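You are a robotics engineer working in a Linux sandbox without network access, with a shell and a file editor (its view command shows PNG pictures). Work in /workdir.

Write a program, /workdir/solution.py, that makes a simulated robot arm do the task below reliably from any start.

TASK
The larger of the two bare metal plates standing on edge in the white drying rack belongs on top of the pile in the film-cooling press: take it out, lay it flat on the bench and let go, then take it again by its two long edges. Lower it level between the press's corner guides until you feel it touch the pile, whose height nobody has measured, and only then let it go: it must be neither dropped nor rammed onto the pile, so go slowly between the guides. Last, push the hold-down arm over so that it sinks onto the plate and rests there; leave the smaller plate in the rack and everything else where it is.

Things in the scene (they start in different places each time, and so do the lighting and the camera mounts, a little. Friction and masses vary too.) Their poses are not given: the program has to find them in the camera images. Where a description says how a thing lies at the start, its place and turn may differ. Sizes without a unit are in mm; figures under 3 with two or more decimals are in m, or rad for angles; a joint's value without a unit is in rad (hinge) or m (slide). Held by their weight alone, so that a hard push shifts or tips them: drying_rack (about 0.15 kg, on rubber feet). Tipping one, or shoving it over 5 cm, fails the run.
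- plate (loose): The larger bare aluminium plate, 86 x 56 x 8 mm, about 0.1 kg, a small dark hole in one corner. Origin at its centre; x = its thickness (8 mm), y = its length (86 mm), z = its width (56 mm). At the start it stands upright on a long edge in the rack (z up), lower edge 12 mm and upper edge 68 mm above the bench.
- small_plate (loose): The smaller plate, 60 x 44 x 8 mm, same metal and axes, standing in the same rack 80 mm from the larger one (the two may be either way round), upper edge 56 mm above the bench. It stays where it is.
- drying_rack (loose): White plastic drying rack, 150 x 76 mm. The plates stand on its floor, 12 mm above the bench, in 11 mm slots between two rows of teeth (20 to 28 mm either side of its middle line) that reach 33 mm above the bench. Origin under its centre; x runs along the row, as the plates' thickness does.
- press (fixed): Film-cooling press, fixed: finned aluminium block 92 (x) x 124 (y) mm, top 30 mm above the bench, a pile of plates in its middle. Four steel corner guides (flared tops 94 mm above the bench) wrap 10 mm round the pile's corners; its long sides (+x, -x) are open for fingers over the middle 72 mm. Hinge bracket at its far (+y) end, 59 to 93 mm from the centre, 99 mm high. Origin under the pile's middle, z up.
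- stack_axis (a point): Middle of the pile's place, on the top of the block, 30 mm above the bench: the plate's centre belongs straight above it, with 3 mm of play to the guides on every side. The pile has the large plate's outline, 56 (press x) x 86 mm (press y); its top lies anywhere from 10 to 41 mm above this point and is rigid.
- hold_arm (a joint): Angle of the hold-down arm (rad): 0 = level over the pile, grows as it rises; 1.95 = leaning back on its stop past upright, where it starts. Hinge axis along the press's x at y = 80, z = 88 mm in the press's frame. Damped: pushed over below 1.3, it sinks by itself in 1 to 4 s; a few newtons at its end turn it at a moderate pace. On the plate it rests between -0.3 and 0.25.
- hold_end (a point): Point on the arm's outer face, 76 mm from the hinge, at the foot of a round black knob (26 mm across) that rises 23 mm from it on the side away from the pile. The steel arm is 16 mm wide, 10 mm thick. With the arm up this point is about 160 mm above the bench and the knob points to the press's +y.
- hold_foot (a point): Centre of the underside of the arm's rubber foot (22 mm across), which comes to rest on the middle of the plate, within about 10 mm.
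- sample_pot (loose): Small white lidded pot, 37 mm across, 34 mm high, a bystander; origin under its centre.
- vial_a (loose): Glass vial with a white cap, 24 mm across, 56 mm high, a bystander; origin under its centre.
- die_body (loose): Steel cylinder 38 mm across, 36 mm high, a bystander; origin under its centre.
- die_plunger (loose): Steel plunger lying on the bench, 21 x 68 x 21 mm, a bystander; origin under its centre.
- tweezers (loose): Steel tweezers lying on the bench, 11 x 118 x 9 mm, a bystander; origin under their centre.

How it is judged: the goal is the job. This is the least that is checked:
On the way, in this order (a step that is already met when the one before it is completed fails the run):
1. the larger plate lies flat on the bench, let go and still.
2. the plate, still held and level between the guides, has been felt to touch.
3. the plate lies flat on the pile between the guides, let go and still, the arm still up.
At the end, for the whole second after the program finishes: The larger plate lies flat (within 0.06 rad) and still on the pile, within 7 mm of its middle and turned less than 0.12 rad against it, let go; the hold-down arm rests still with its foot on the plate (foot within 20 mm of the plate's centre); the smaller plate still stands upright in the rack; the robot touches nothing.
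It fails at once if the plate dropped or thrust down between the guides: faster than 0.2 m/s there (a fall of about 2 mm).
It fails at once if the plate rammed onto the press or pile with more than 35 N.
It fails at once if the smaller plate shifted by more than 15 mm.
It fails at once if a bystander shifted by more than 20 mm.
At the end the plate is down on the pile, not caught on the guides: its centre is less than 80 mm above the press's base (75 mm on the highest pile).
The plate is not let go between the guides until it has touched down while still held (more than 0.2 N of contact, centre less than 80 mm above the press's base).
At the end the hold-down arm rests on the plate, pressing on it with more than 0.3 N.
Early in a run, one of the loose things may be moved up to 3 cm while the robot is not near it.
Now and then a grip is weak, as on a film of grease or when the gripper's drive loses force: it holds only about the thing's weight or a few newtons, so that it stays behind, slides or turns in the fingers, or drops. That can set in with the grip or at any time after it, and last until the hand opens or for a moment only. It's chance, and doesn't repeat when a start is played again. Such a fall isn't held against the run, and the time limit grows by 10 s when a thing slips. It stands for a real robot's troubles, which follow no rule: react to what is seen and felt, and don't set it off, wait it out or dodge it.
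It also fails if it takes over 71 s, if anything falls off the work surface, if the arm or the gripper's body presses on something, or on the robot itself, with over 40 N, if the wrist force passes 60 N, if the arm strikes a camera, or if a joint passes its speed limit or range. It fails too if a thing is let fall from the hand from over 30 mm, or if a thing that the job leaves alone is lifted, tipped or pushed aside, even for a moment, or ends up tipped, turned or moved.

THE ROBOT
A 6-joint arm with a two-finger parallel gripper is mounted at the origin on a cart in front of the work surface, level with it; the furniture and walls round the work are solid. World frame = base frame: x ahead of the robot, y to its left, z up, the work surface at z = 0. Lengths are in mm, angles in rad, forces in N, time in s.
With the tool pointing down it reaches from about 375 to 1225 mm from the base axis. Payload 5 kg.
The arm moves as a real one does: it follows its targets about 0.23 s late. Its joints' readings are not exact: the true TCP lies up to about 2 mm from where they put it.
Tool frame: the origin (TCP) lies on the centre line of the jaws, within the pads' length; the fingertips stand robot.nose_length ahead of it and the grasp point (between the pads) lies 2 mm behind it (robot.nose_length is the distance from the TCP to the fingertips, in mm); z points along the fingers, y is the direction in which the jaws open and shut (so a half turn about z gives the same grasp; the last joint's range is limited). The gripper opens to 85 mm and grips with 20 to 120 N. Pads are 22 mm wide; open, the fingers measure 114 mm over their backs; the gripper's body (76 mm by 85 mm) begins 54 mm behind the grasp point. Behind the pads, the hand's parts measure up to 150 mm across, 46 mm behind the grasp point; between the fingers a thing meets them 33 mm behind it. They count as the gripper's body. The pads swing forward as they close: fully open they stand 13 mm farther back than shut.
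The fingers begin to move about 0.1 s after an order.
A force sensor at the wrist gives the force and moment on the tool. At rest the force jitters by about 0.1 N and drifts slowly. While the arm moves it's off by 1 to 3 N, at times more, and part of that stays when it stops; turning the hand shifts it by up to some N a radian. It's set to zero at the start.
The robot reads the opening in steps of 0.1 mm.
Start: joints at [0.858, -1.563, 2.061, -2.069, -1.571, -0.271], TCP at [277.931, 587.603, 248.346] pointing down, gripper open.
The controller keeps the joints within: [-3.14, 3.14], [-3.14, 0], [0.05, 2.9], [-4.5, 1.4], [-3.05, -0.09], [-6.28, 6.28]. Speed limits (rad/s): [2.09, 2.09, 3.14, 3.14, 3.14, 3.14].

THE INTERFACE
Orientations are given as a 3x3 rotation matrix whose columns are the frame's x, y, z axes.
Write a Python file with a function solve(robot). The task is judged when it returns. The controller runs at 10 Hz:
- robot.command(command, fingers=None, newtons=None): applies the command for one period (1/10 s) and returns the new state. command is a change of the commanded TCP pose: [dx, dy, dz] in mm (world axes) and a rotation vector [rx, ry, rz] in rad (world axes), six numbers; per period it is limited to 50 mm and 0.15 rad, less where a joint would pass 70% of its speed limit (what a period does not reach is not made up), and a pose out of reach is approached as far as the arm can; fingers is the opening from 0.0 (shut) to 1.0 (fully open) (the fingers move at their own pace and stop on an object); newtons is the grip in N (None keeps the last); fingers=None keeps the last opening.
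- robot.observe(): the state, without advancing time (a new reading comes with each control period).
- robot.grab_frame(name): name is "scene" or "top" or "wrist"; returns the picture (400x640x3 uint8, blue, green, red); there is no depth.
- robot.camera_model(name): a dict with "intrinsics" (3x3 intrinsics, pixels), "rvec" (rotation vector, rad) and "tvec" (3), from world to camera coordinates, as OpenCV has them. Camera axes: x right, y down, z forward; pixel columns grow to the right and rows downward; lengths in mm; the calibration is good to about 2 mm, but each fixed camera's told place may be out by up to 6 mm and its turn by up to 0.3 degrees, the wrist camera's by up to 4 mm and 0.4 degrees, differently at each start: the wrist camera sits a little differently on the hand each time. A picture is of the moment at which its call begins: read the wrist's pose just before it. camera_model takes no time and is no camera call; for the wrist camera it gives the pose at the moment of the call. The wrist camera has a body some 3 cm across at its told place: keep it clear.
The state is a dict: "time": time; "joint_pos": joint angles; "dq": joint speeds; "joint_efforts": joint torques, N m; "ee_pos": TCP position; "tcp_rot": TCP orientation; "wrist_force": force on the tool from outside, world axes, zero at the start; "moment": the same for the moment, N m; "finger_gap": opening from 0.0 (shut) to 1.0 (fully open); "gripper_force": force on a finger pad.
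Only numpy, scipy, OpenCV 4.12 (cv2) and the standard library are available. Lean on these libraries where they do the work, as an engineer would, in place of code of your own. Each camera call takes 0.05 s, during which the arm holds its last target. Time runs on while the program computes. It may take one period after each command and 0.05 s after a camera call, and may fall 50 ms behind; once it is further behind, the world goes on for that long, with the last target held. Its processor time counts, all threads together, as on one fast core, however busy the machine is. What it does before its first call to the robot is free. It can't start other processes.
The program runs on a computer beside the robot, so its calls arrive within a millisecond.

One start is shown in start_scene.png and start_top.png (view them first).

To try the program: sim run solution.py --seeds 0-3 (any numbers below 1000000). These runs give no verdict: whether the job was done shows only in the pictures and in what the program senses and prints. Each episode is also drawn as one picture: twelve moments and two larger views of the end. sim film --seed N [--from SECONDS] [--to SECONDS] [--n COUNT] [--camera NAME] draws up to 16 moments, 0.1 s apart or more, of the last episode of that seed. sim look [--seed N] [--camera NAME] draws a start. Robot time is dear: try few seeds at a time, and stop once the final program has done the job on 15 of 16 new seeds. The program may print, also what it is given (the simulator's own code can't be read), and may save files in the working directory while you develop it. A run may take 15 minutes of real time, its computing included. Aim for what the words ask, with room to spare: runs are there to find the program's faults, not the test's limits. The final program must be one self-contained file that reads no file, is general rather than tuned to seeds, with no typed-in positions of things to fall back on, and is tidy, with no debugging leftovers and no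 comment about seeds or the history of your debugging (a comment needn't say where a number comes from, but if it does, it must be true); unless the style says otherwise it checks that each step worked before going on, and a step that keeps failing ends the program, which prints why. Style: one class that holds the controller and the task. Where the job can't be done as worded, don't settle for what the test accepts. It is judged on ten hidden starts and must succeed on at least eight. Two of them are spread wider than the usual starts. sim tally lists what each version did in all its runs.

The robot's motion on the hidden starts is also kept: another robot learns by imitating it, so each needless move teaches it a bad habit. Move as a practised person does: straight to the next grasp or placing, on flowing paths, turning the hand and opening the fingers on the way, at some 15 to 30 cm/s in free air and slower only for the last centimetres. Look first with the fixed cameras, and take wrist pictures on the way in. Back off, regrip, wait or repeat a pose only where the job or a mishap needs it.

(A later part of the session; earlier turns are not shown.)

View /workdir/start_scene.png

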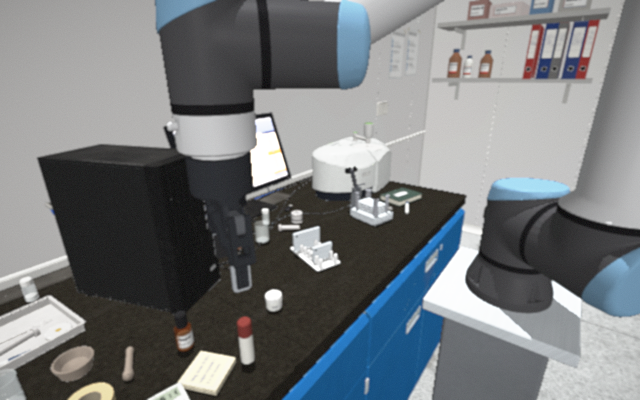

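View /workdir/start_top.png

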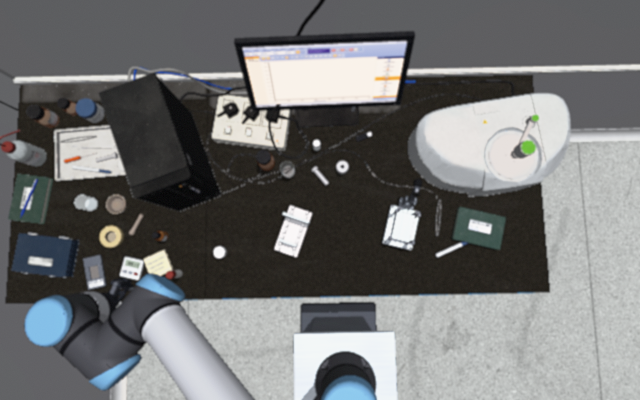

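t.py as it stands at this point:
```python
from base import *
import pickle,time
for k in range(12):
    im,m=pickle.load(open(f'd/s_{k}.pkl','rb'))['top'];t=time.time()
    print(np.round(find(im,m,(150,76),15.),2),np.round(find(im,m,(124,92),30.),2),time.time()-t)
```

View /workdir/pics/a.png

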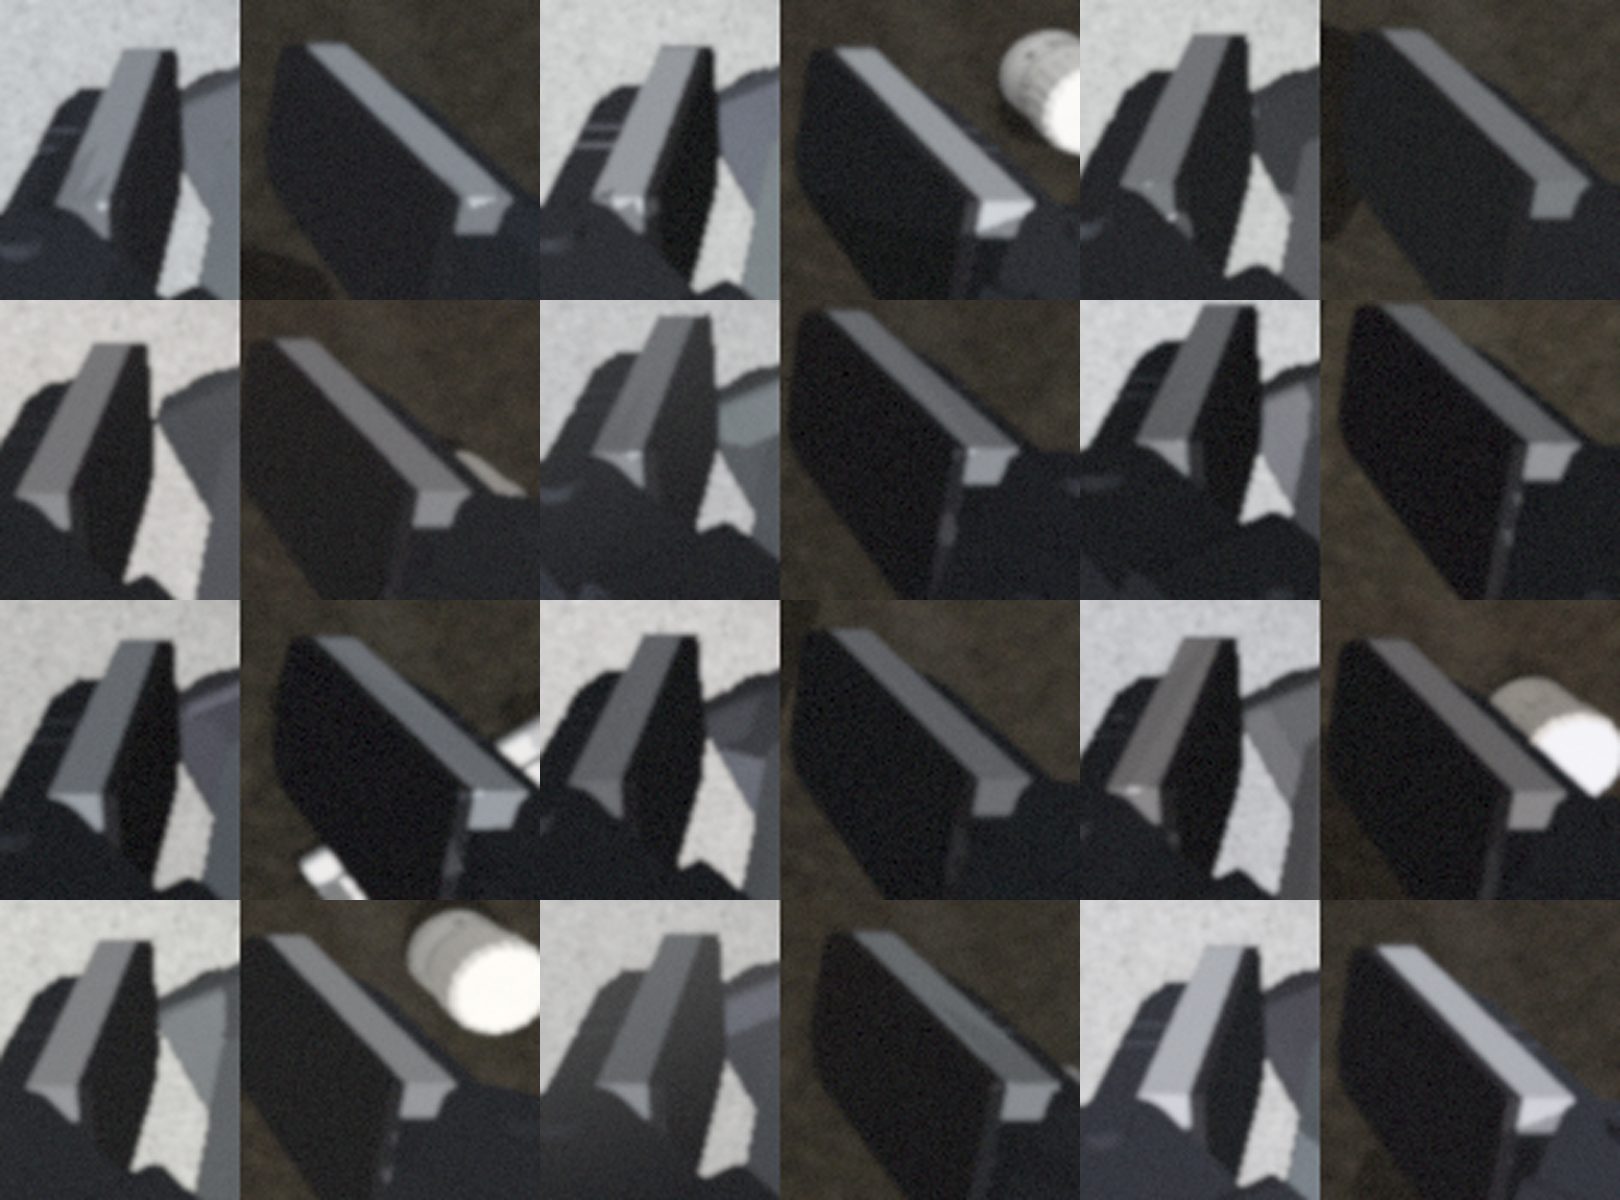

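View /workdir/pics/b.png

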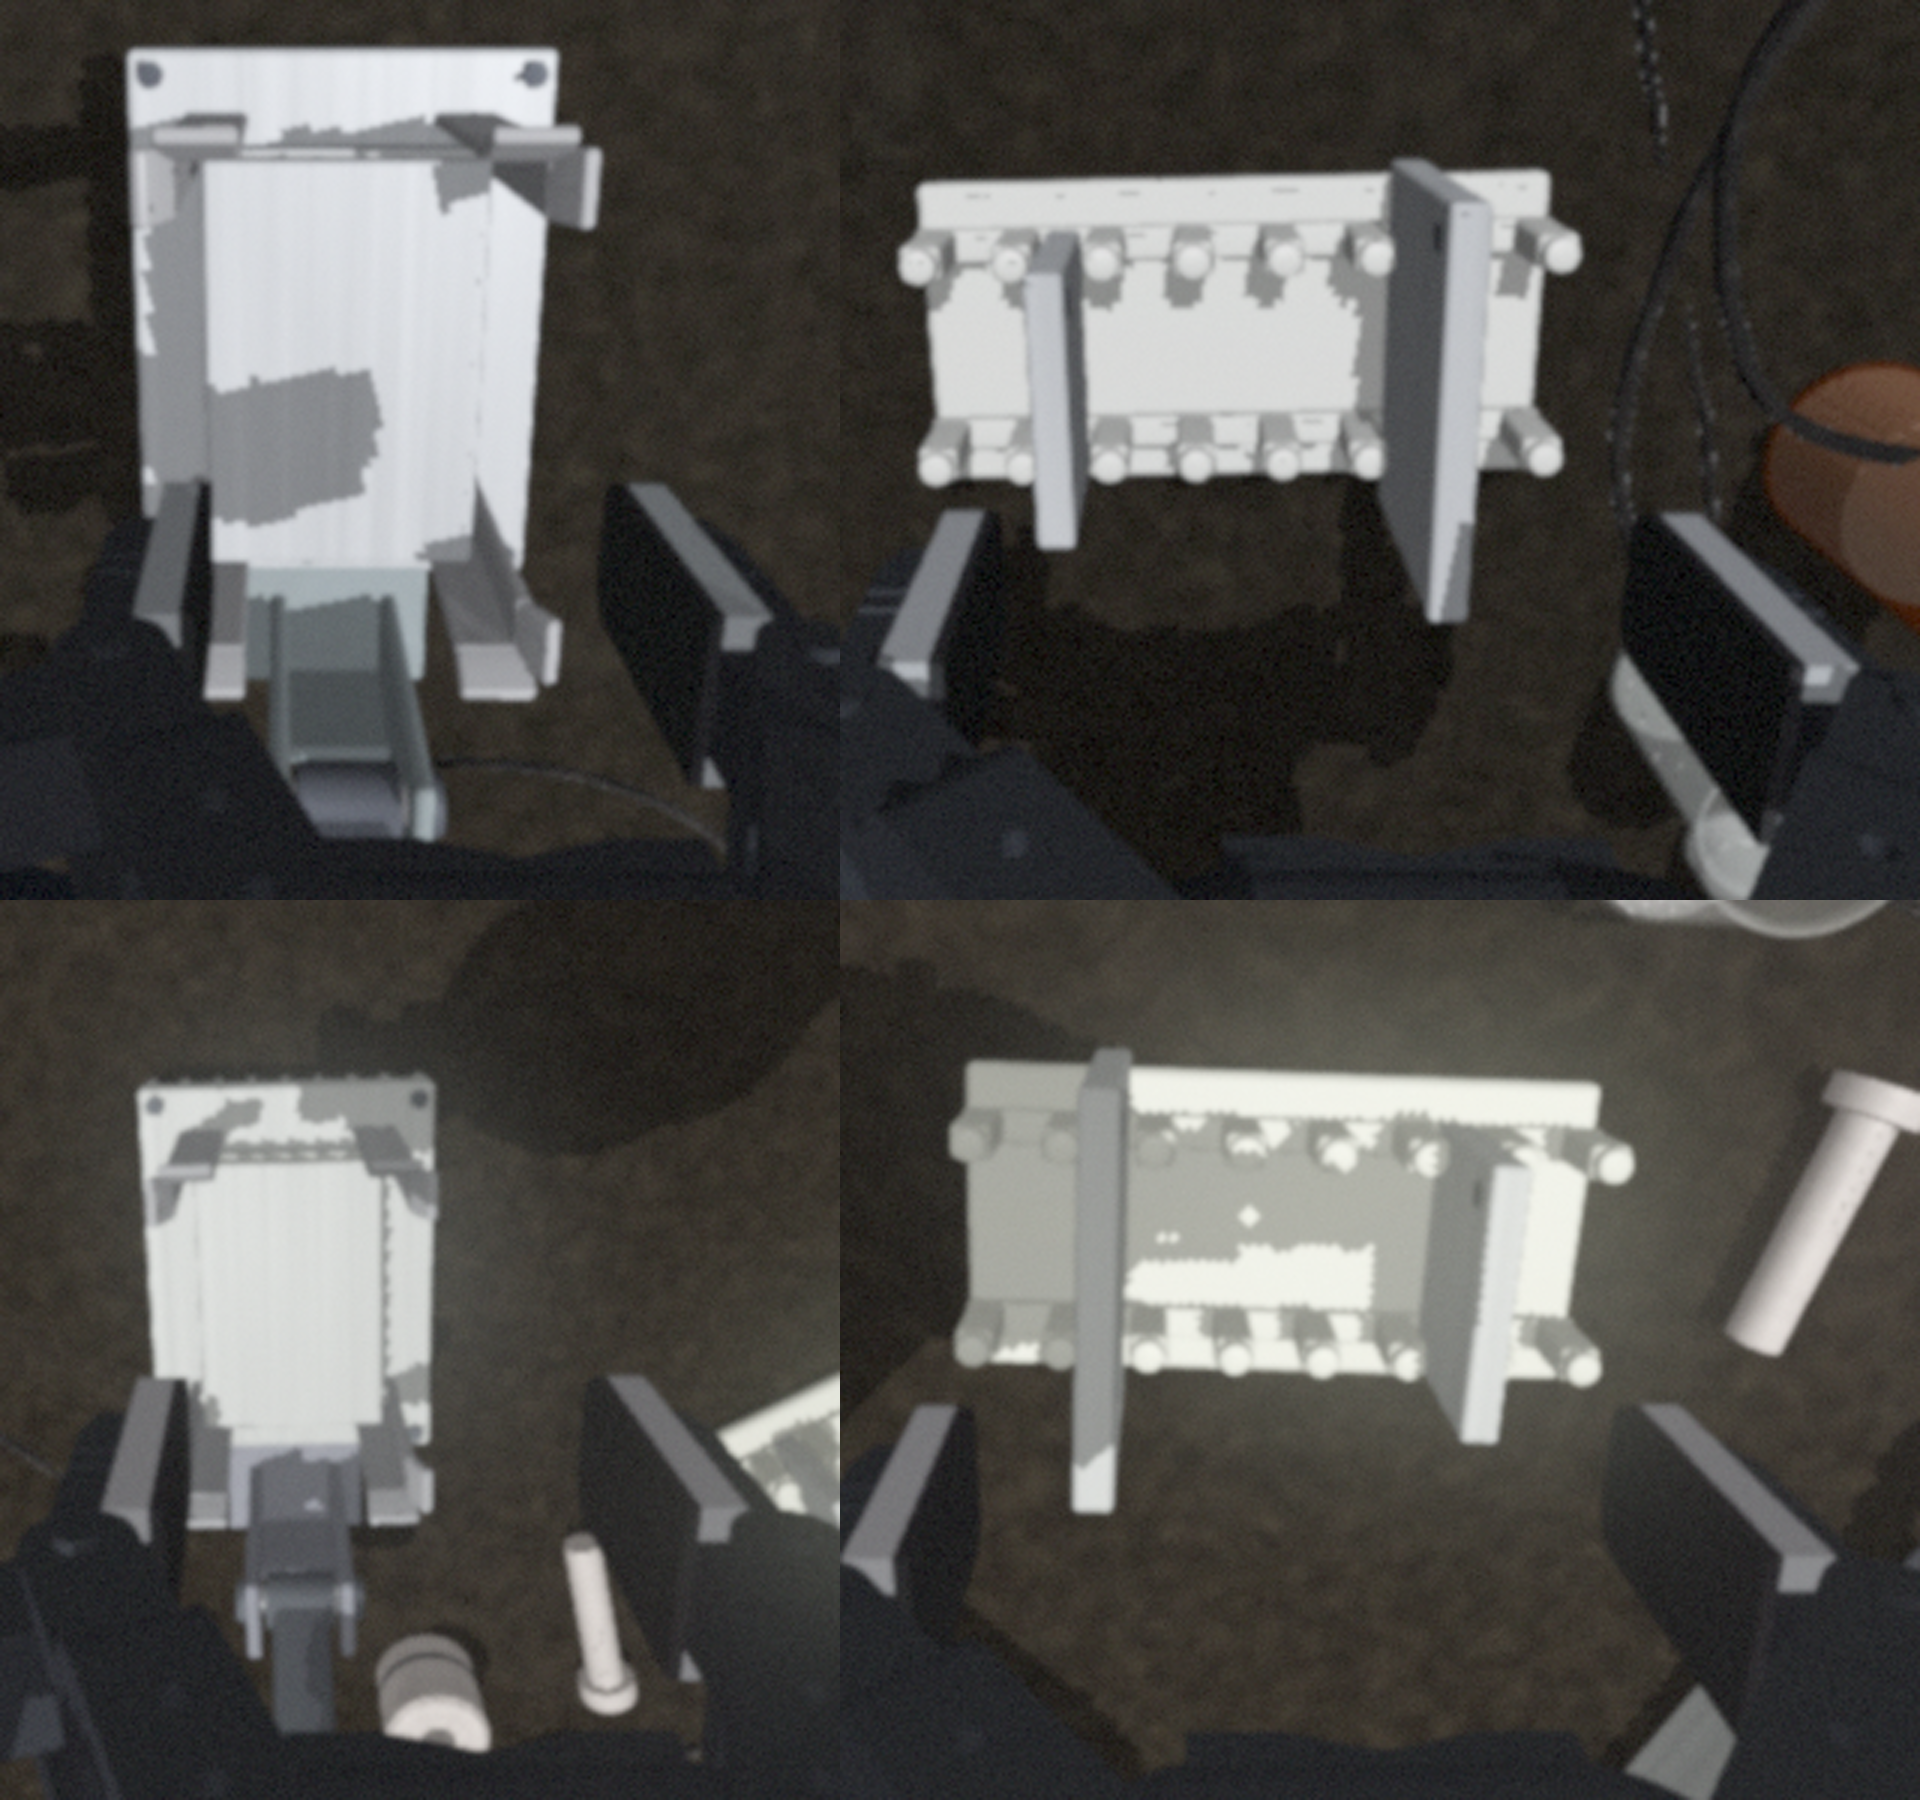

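```bash
cd /workdir; cat > vis.py <<'E'
import numpy as np, cv2
from scipy.ndimage import map_coordinates
from scipy.optimize import least_squares
from scipy.spatial.transform import Rotation as Rot
class View:
    def __init__(s,im,m,st):
        s.im=im;s.K=np.array(m['intrinsics'],float);s.R=Rot.from_rotvec(np.ravel(m['rvec'])).as_matrix();s.c=-s.R.T@np.ravel(m['tvec'])
        s.g=cv2.GaussianBlur(cv2.cvtColor(im,cv2.COLOR_BGR2GRAY).astype('f4'),(0,0),.7)
        s.p=np.array(st['ee_pos']);s.T=np.array(st['tcp_rot'])
    def proj(s,P):
        q=(P-s.c)@s.R.T@s.K.T;return q[...,:2]/q[...,2:]
def seg(a,b,n,out):
    P=np.linspace(a,b,n);return P,np.tile(np.array(out,float),(n,1)),np.tile((np.array(b,float)-a)/np.linalg.norm(np.array(b,float)-a),(n,1))
def fit(v,place,segs,x0,sig,reach,signed=None):
    P,O,D=(np.vstack(a) for a in zip(*segs));x=np.array(x0,float)
    for r in reach:
        uv=v.proj(place(x,P));t=v.proj(place(x,P+D))-uv;n=t[:,::-1]*[1,-1];n/=np.linalg.norm(n,axis=1)[:,None]
        n*=np.sign(((v.proj(place(x,P+O))-uv)*n).sum(1))[:,None]
        s=np.arange(-r-1,r+1.1,.25);q=uv[:,None]+s[None,:,None]*n[:,None]
        I=map_coordinates(v.g,[q[...,1],q[...,0]],order=1,mode='nearest')
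        G=I[:,:-8]-I[:,8:];s=s[4:-4]
        if signed is not None:G[~signed]=abs(G[~signed])
        k=G.argmax(1);ok=G.max(1)>8
        w=np.clip(G-.6*G.max(1,keepdims=True),0,None)*(abs(s[None]-s[k][:,None])<2)+1e-9
        e=uv+n*((w*s).sum(1)/w.sum(1))[:,None]
        f=lambda x:np.r_[((v.proj(place(x,P))-e)*n).sum(1)[ok],(x-x0)/sig*.3]
        x=least_squares(f,x,loss='cauchy',f_scale=max(.4,r/6)).x
    res=((v.proj(place(x,P))-e)*n).sum(1)
    return x,np.where(ok,res,np.nan),e
E
cat > t.py <<'E'
from vis import *
import pickle
np.set_printoptions(precision=2,suppress=True,linewidth=200)
T=[]
for k in range(12):
    o=pickle.load(open(f'd/s_{k}.pkl','rb'));v=View(*o['wrist'],o['s'])
    segs=[];sg=[]
    yi,yo,zt=43.8,49.5,4.5
    for s in(-1,1):
        segs+=[seg([11,s*yi,zt-2],[11,s*yi,zt-34],14,[0,-s,0]),seg([11,s*yo,zt-14],[11,s*yo,zt-34],10,[0,s,0]),seg([11,s*(yi+1),zt],[11,s*(yo-1),zt],6,[0,0,1])]
        sg+=[True]*24+[False]*6
    place=lambda x,P:(P-x[:3])@v.T.T+v.p
    x,res,e=fit(v,place,segs,np.zeros(3),np.ones(3)*3,[14,8,4,2.5],np.array(sg))
    print(v.K[[0,0,1],[0,2,2]],x,[np.nanmean(a).round(2).item() for a in np.split(res,[14,24,30,44,54])],np.nanstd(res).round(2))
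    im=cv2.resize(v.im,None,fx=3,fy=3,interpolation=cv2.INTER_CUBIC)
    for p in v.proj(place(x,np.vstack([s[0] for s in segs]))):cv2.circle(im,tuple((p*3+1).round().astype(int)),1,(0,0,255),-1)
    T.append(np.hstack([im[735:1035,615:855],im[735:1035,1395:1695]]))
cv2.imwrite('pics/a.png',np.vstack([np.hstack(T[i:i+3]) for i in range(0,12,3)]))
E
python3 t.py
```

View /workdir/pics/a.png

```text
[352.69 319.45 195.41] [ 1.23 -2.02  7.95] [0.1, 1.26, 0.15, 0.41, 0.25, -1.54] 0.76
[352.69 319.45 195.41] [ 2.32 -1.09  5.02] [0.19, 0.86, -0.23, 0.24, 0.39, 0.54] 0.35
[352.69 319.45 195.41] [-1.09 -0.8   8.61] [0.05, 1.29, 0.1, 0.2, 0.39, -0.84] 0.8
[352.69 319.45 195.41] [0.64 2.   7.63] [0.06, 1.33, 0.15, 0.11, 0.55, -1.42] 0.8
[352.69 319.45 195.41] [-1.76 -0.66  4.67] [0.02, 1.66, 0.08, 0.26, 0.44, -1.1] 0.88
[352.69 319.45 195.41] [-3.46 -1.51  4.83] [0.07, 1.19, 0.02, 0.07, 0.81, 0.71] 0.65
[352.69 319.45 195.41] [-0.81 -1.86  9.64] [0.07, 1.35, 0.14, 0.12, 0.48, -0.51] 0.74
[352.69 319.45 195.41] [-0.97  0.47  8.47] [0.02, 1.32, 0.08, 0.21, 0.64, -1.08] 0.8
[352.69 319.45 195.41] [0.29 0.89 6.85] [0.16, 1.1, -0.23, 0.25, 0.73, 0.78] 0.5
[352.69 319.45 195.41] [1.52 1.8  3.53] [0.14, 1.17, 1.72, 0.34, 0.3, 0.27] 0.62
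[352.69 319.45 195.41] [-0.86 -2.11  7.95] [0.03, 1.74, 0.17, 0.08, 0.63, -0.29] 0.81
[352.69 319.45 195.41] [ 2.5  -1.64  4.49] [0.29, 0.6, -0.03, 0.19, 0.23, 0.03] 0.25
```

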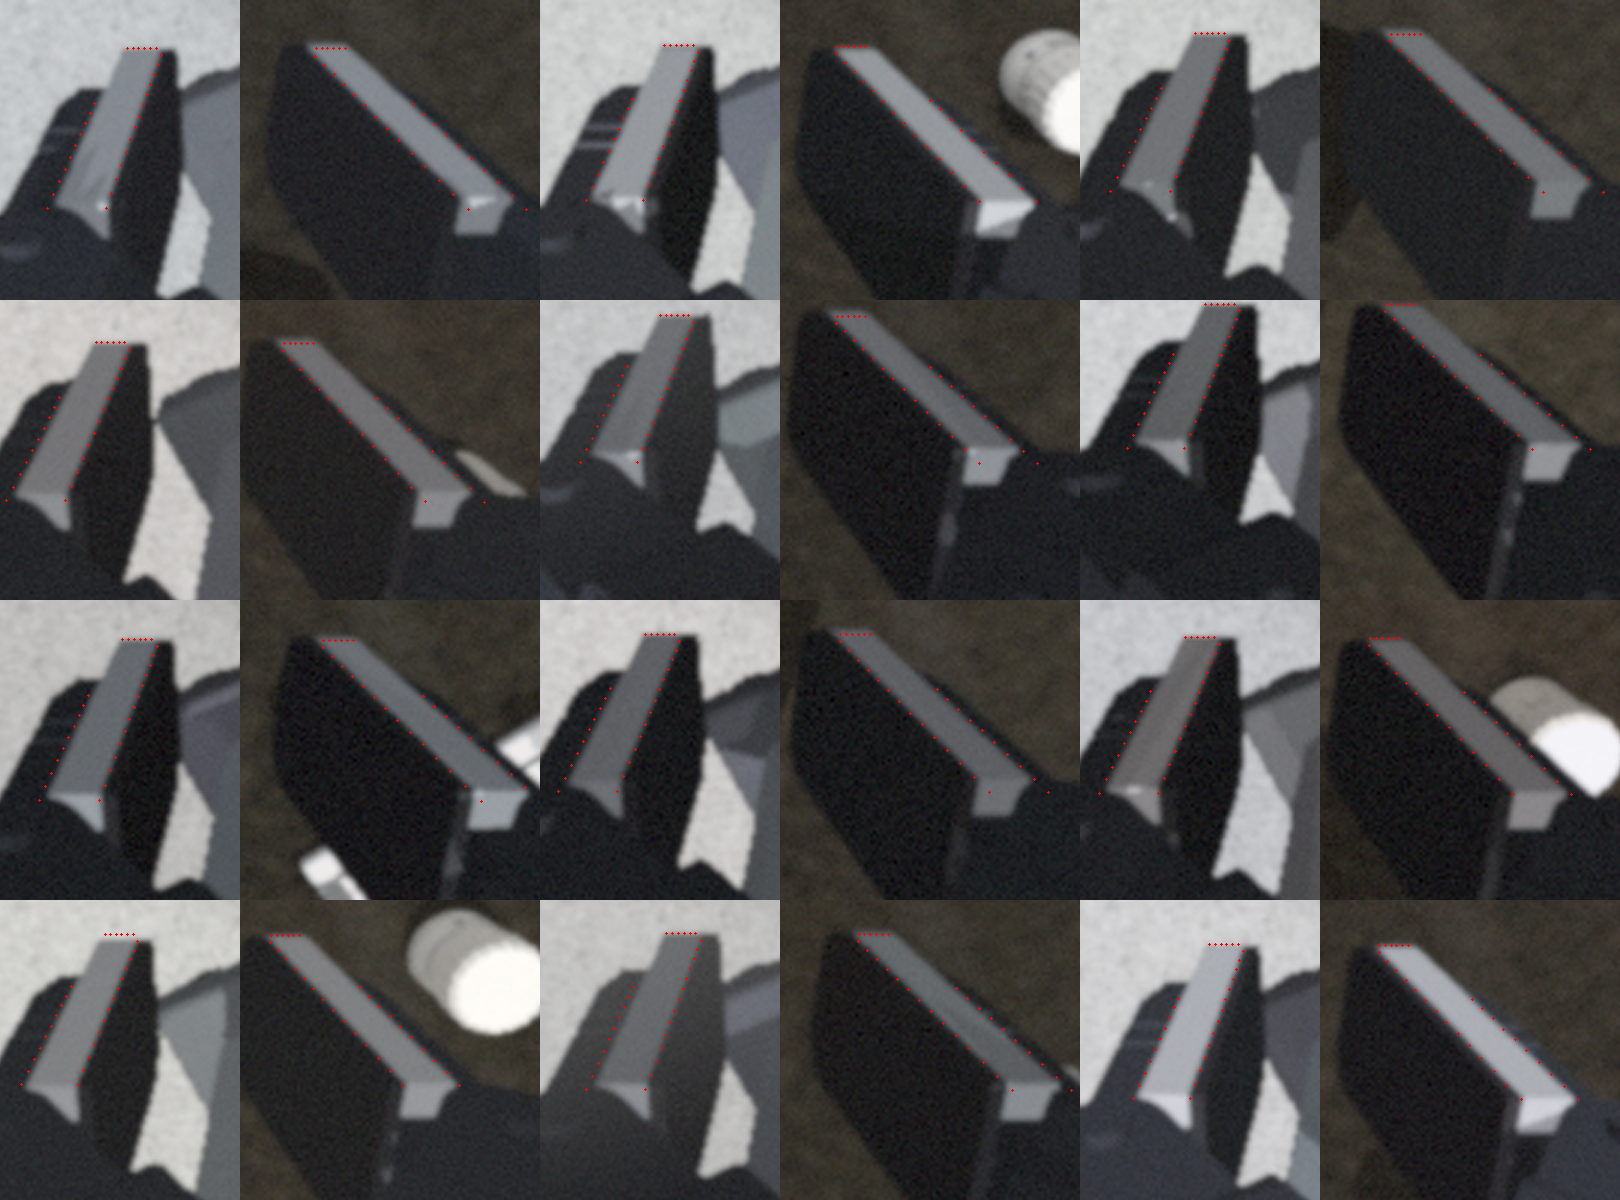

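```bash
cd /workdir; cat base.py > probe2.py; cat >> probe2.py <<'E'
import pickle
def solve(robot):
    np.set_printoptions(precision=2,suppress=True)
    a=Arm(robot);sh={}
    sh['start']=a.shot()
    R=down(2.6)
    a.move([370,200,200],down(1.8),1.8,fingers=0.);a.move([400,60,40],R,1.5)
    for gap,z0 in((0,23),(56,19)):
        a.move([400,60,z0],R,.6,fingers=gap/85);a.wait(6);sh[gap]=a.shot();f0=a.s['wrist_force'].copy()
        for i in range(40):
            a.step(a.p-[0,0,.5],R);f=a.s['wrist_force']-f0
            if f[2]>2:break
        print('gap',gap,'contact',a.p[2],a.s['ee_pos'][2],f, 'before',a.log[-2][2]['ee_pos'][2],a.log[-2][2]['wrist_force']-f0,a.log[-3][2]['wrist_force']-f0)
        for i in range(4):
            a.wait(1);print('   ',a.s['ee_pos'][2].round(2),a.s['wrist_force']-f0)
        a.move([400,60,25],R,.3)
    pickle.dump((sh,a.log),open(f'd/p2_{int(a.s["time"]*100)}_{int(sh["start"][0].mean()*100)}.pkl','wb'))
E
sim run probe2.py --seeds 0,2,3
cat > kin.py <<'E'
import numpy as np
from scipy.optimize import least_squares
from scipy.spatial.transform import Rotation as Rot
d=[180.7,0,0,174.15,119.85,116.55];A=[0,-612.7,-571.55,0,0,0];al=[np.pi/2,0,0,np.pi/2,-np.pi/2,0]
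def fk(q):
    T=np.diag([-1,-1,1,1.]);o=[]
    for i in range(6):
        c,s,ca,sa=np.cos(q[i]),np.sin(q[i]),np.cos(al[i]),np.sin(al[i])
        T=T@np.array([[c,-s*ca,s*sa,A[i]*c],[s,c*ca,-c*sa,A[i]*s],[0,sa,ca,d[i]],[0,0,0,1]]);o.append(T)
    return o
if __name__=='__main__':
    for T in fk([0.858, -1.563, 2.061, -2.069, -1.571, -0.271]):print(T[:3,3].round(1))
    print(T.round(3))
E
python3 kin.py
```

```text
seed 0: stopped at 6.17 s: the force at the wrist passed 60 N (6.17 s)
  peaks (forces smoothed over 0.04 s; joint_speed as a share of its limit): {'wrist_N': 63.39, 'joint_speed': 0.38}
  printed:
    gap 0 contact 15.5 16.775718712389164 [-19.31   4.83  43.72] before 17.11034744702311 [ 0.2  -0.05  0.27] [-0.08 -0.36  0.19]
seed 2: stopped at 6.17 s: the force at the wrist passed 60 N (6.17 s)
  peaks (forces smoothed over 0.04 s; joint_speed as a share of its limit): {'wrist_N': 63.25, 'joint_speed': 0.38}
  printed:
    gap 0 contact 15.5 16.78285726465647 [-19.41   4.82  43.43] before 17.12605912661469 [-0.24 -0.03 -0.06] [-0.16 -0.11  0.09]
seed 3: stopped at 6.16 s: the force at the wrist passed 60 N (6.16 s)
  peaks (forces smoothed over 0.04 s; joint_speed as a share of its limit): {'wrist_N': 60.34, 'joint_speed': 0.38}
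  printed:
    gap 0 contact 15.5 16.769386663216924 [-19.51   4.7   44.21] before 17.11667839523358 [-0.23 -0.06 -0.25] [-0.19  0.16 -0.08]
seed 0 drawn, picture: /workdir/pics/film_18_0.png
seed 2 drawn, picture: /workdir/pics/film_18_2.png
seed 3 drawn, picture: /workdir/pics/film_18_3.png
3 run
[  0.    0.  180.7]
[  3.1   3.6 793.4]
[331.5 383.5 520.4]
[199.7 497.4 520.4]
[278.1 588.  520.4]
[278.2 588.1 403.8]
[[ 9.04000e-01 -4.28000e-01  0.00000e+00  2.78151e+02]
 [-4.28000e-01 -9.04000e-01  0.00000e+00  5.88052e+02]
 [ 0.00000e+00 -0.00000e+00 -1.00000e+00  4.03844e+02]
 [ 0.00000e+00  0.00000e+00  0.00000e+00  1.00000e+00]]
```

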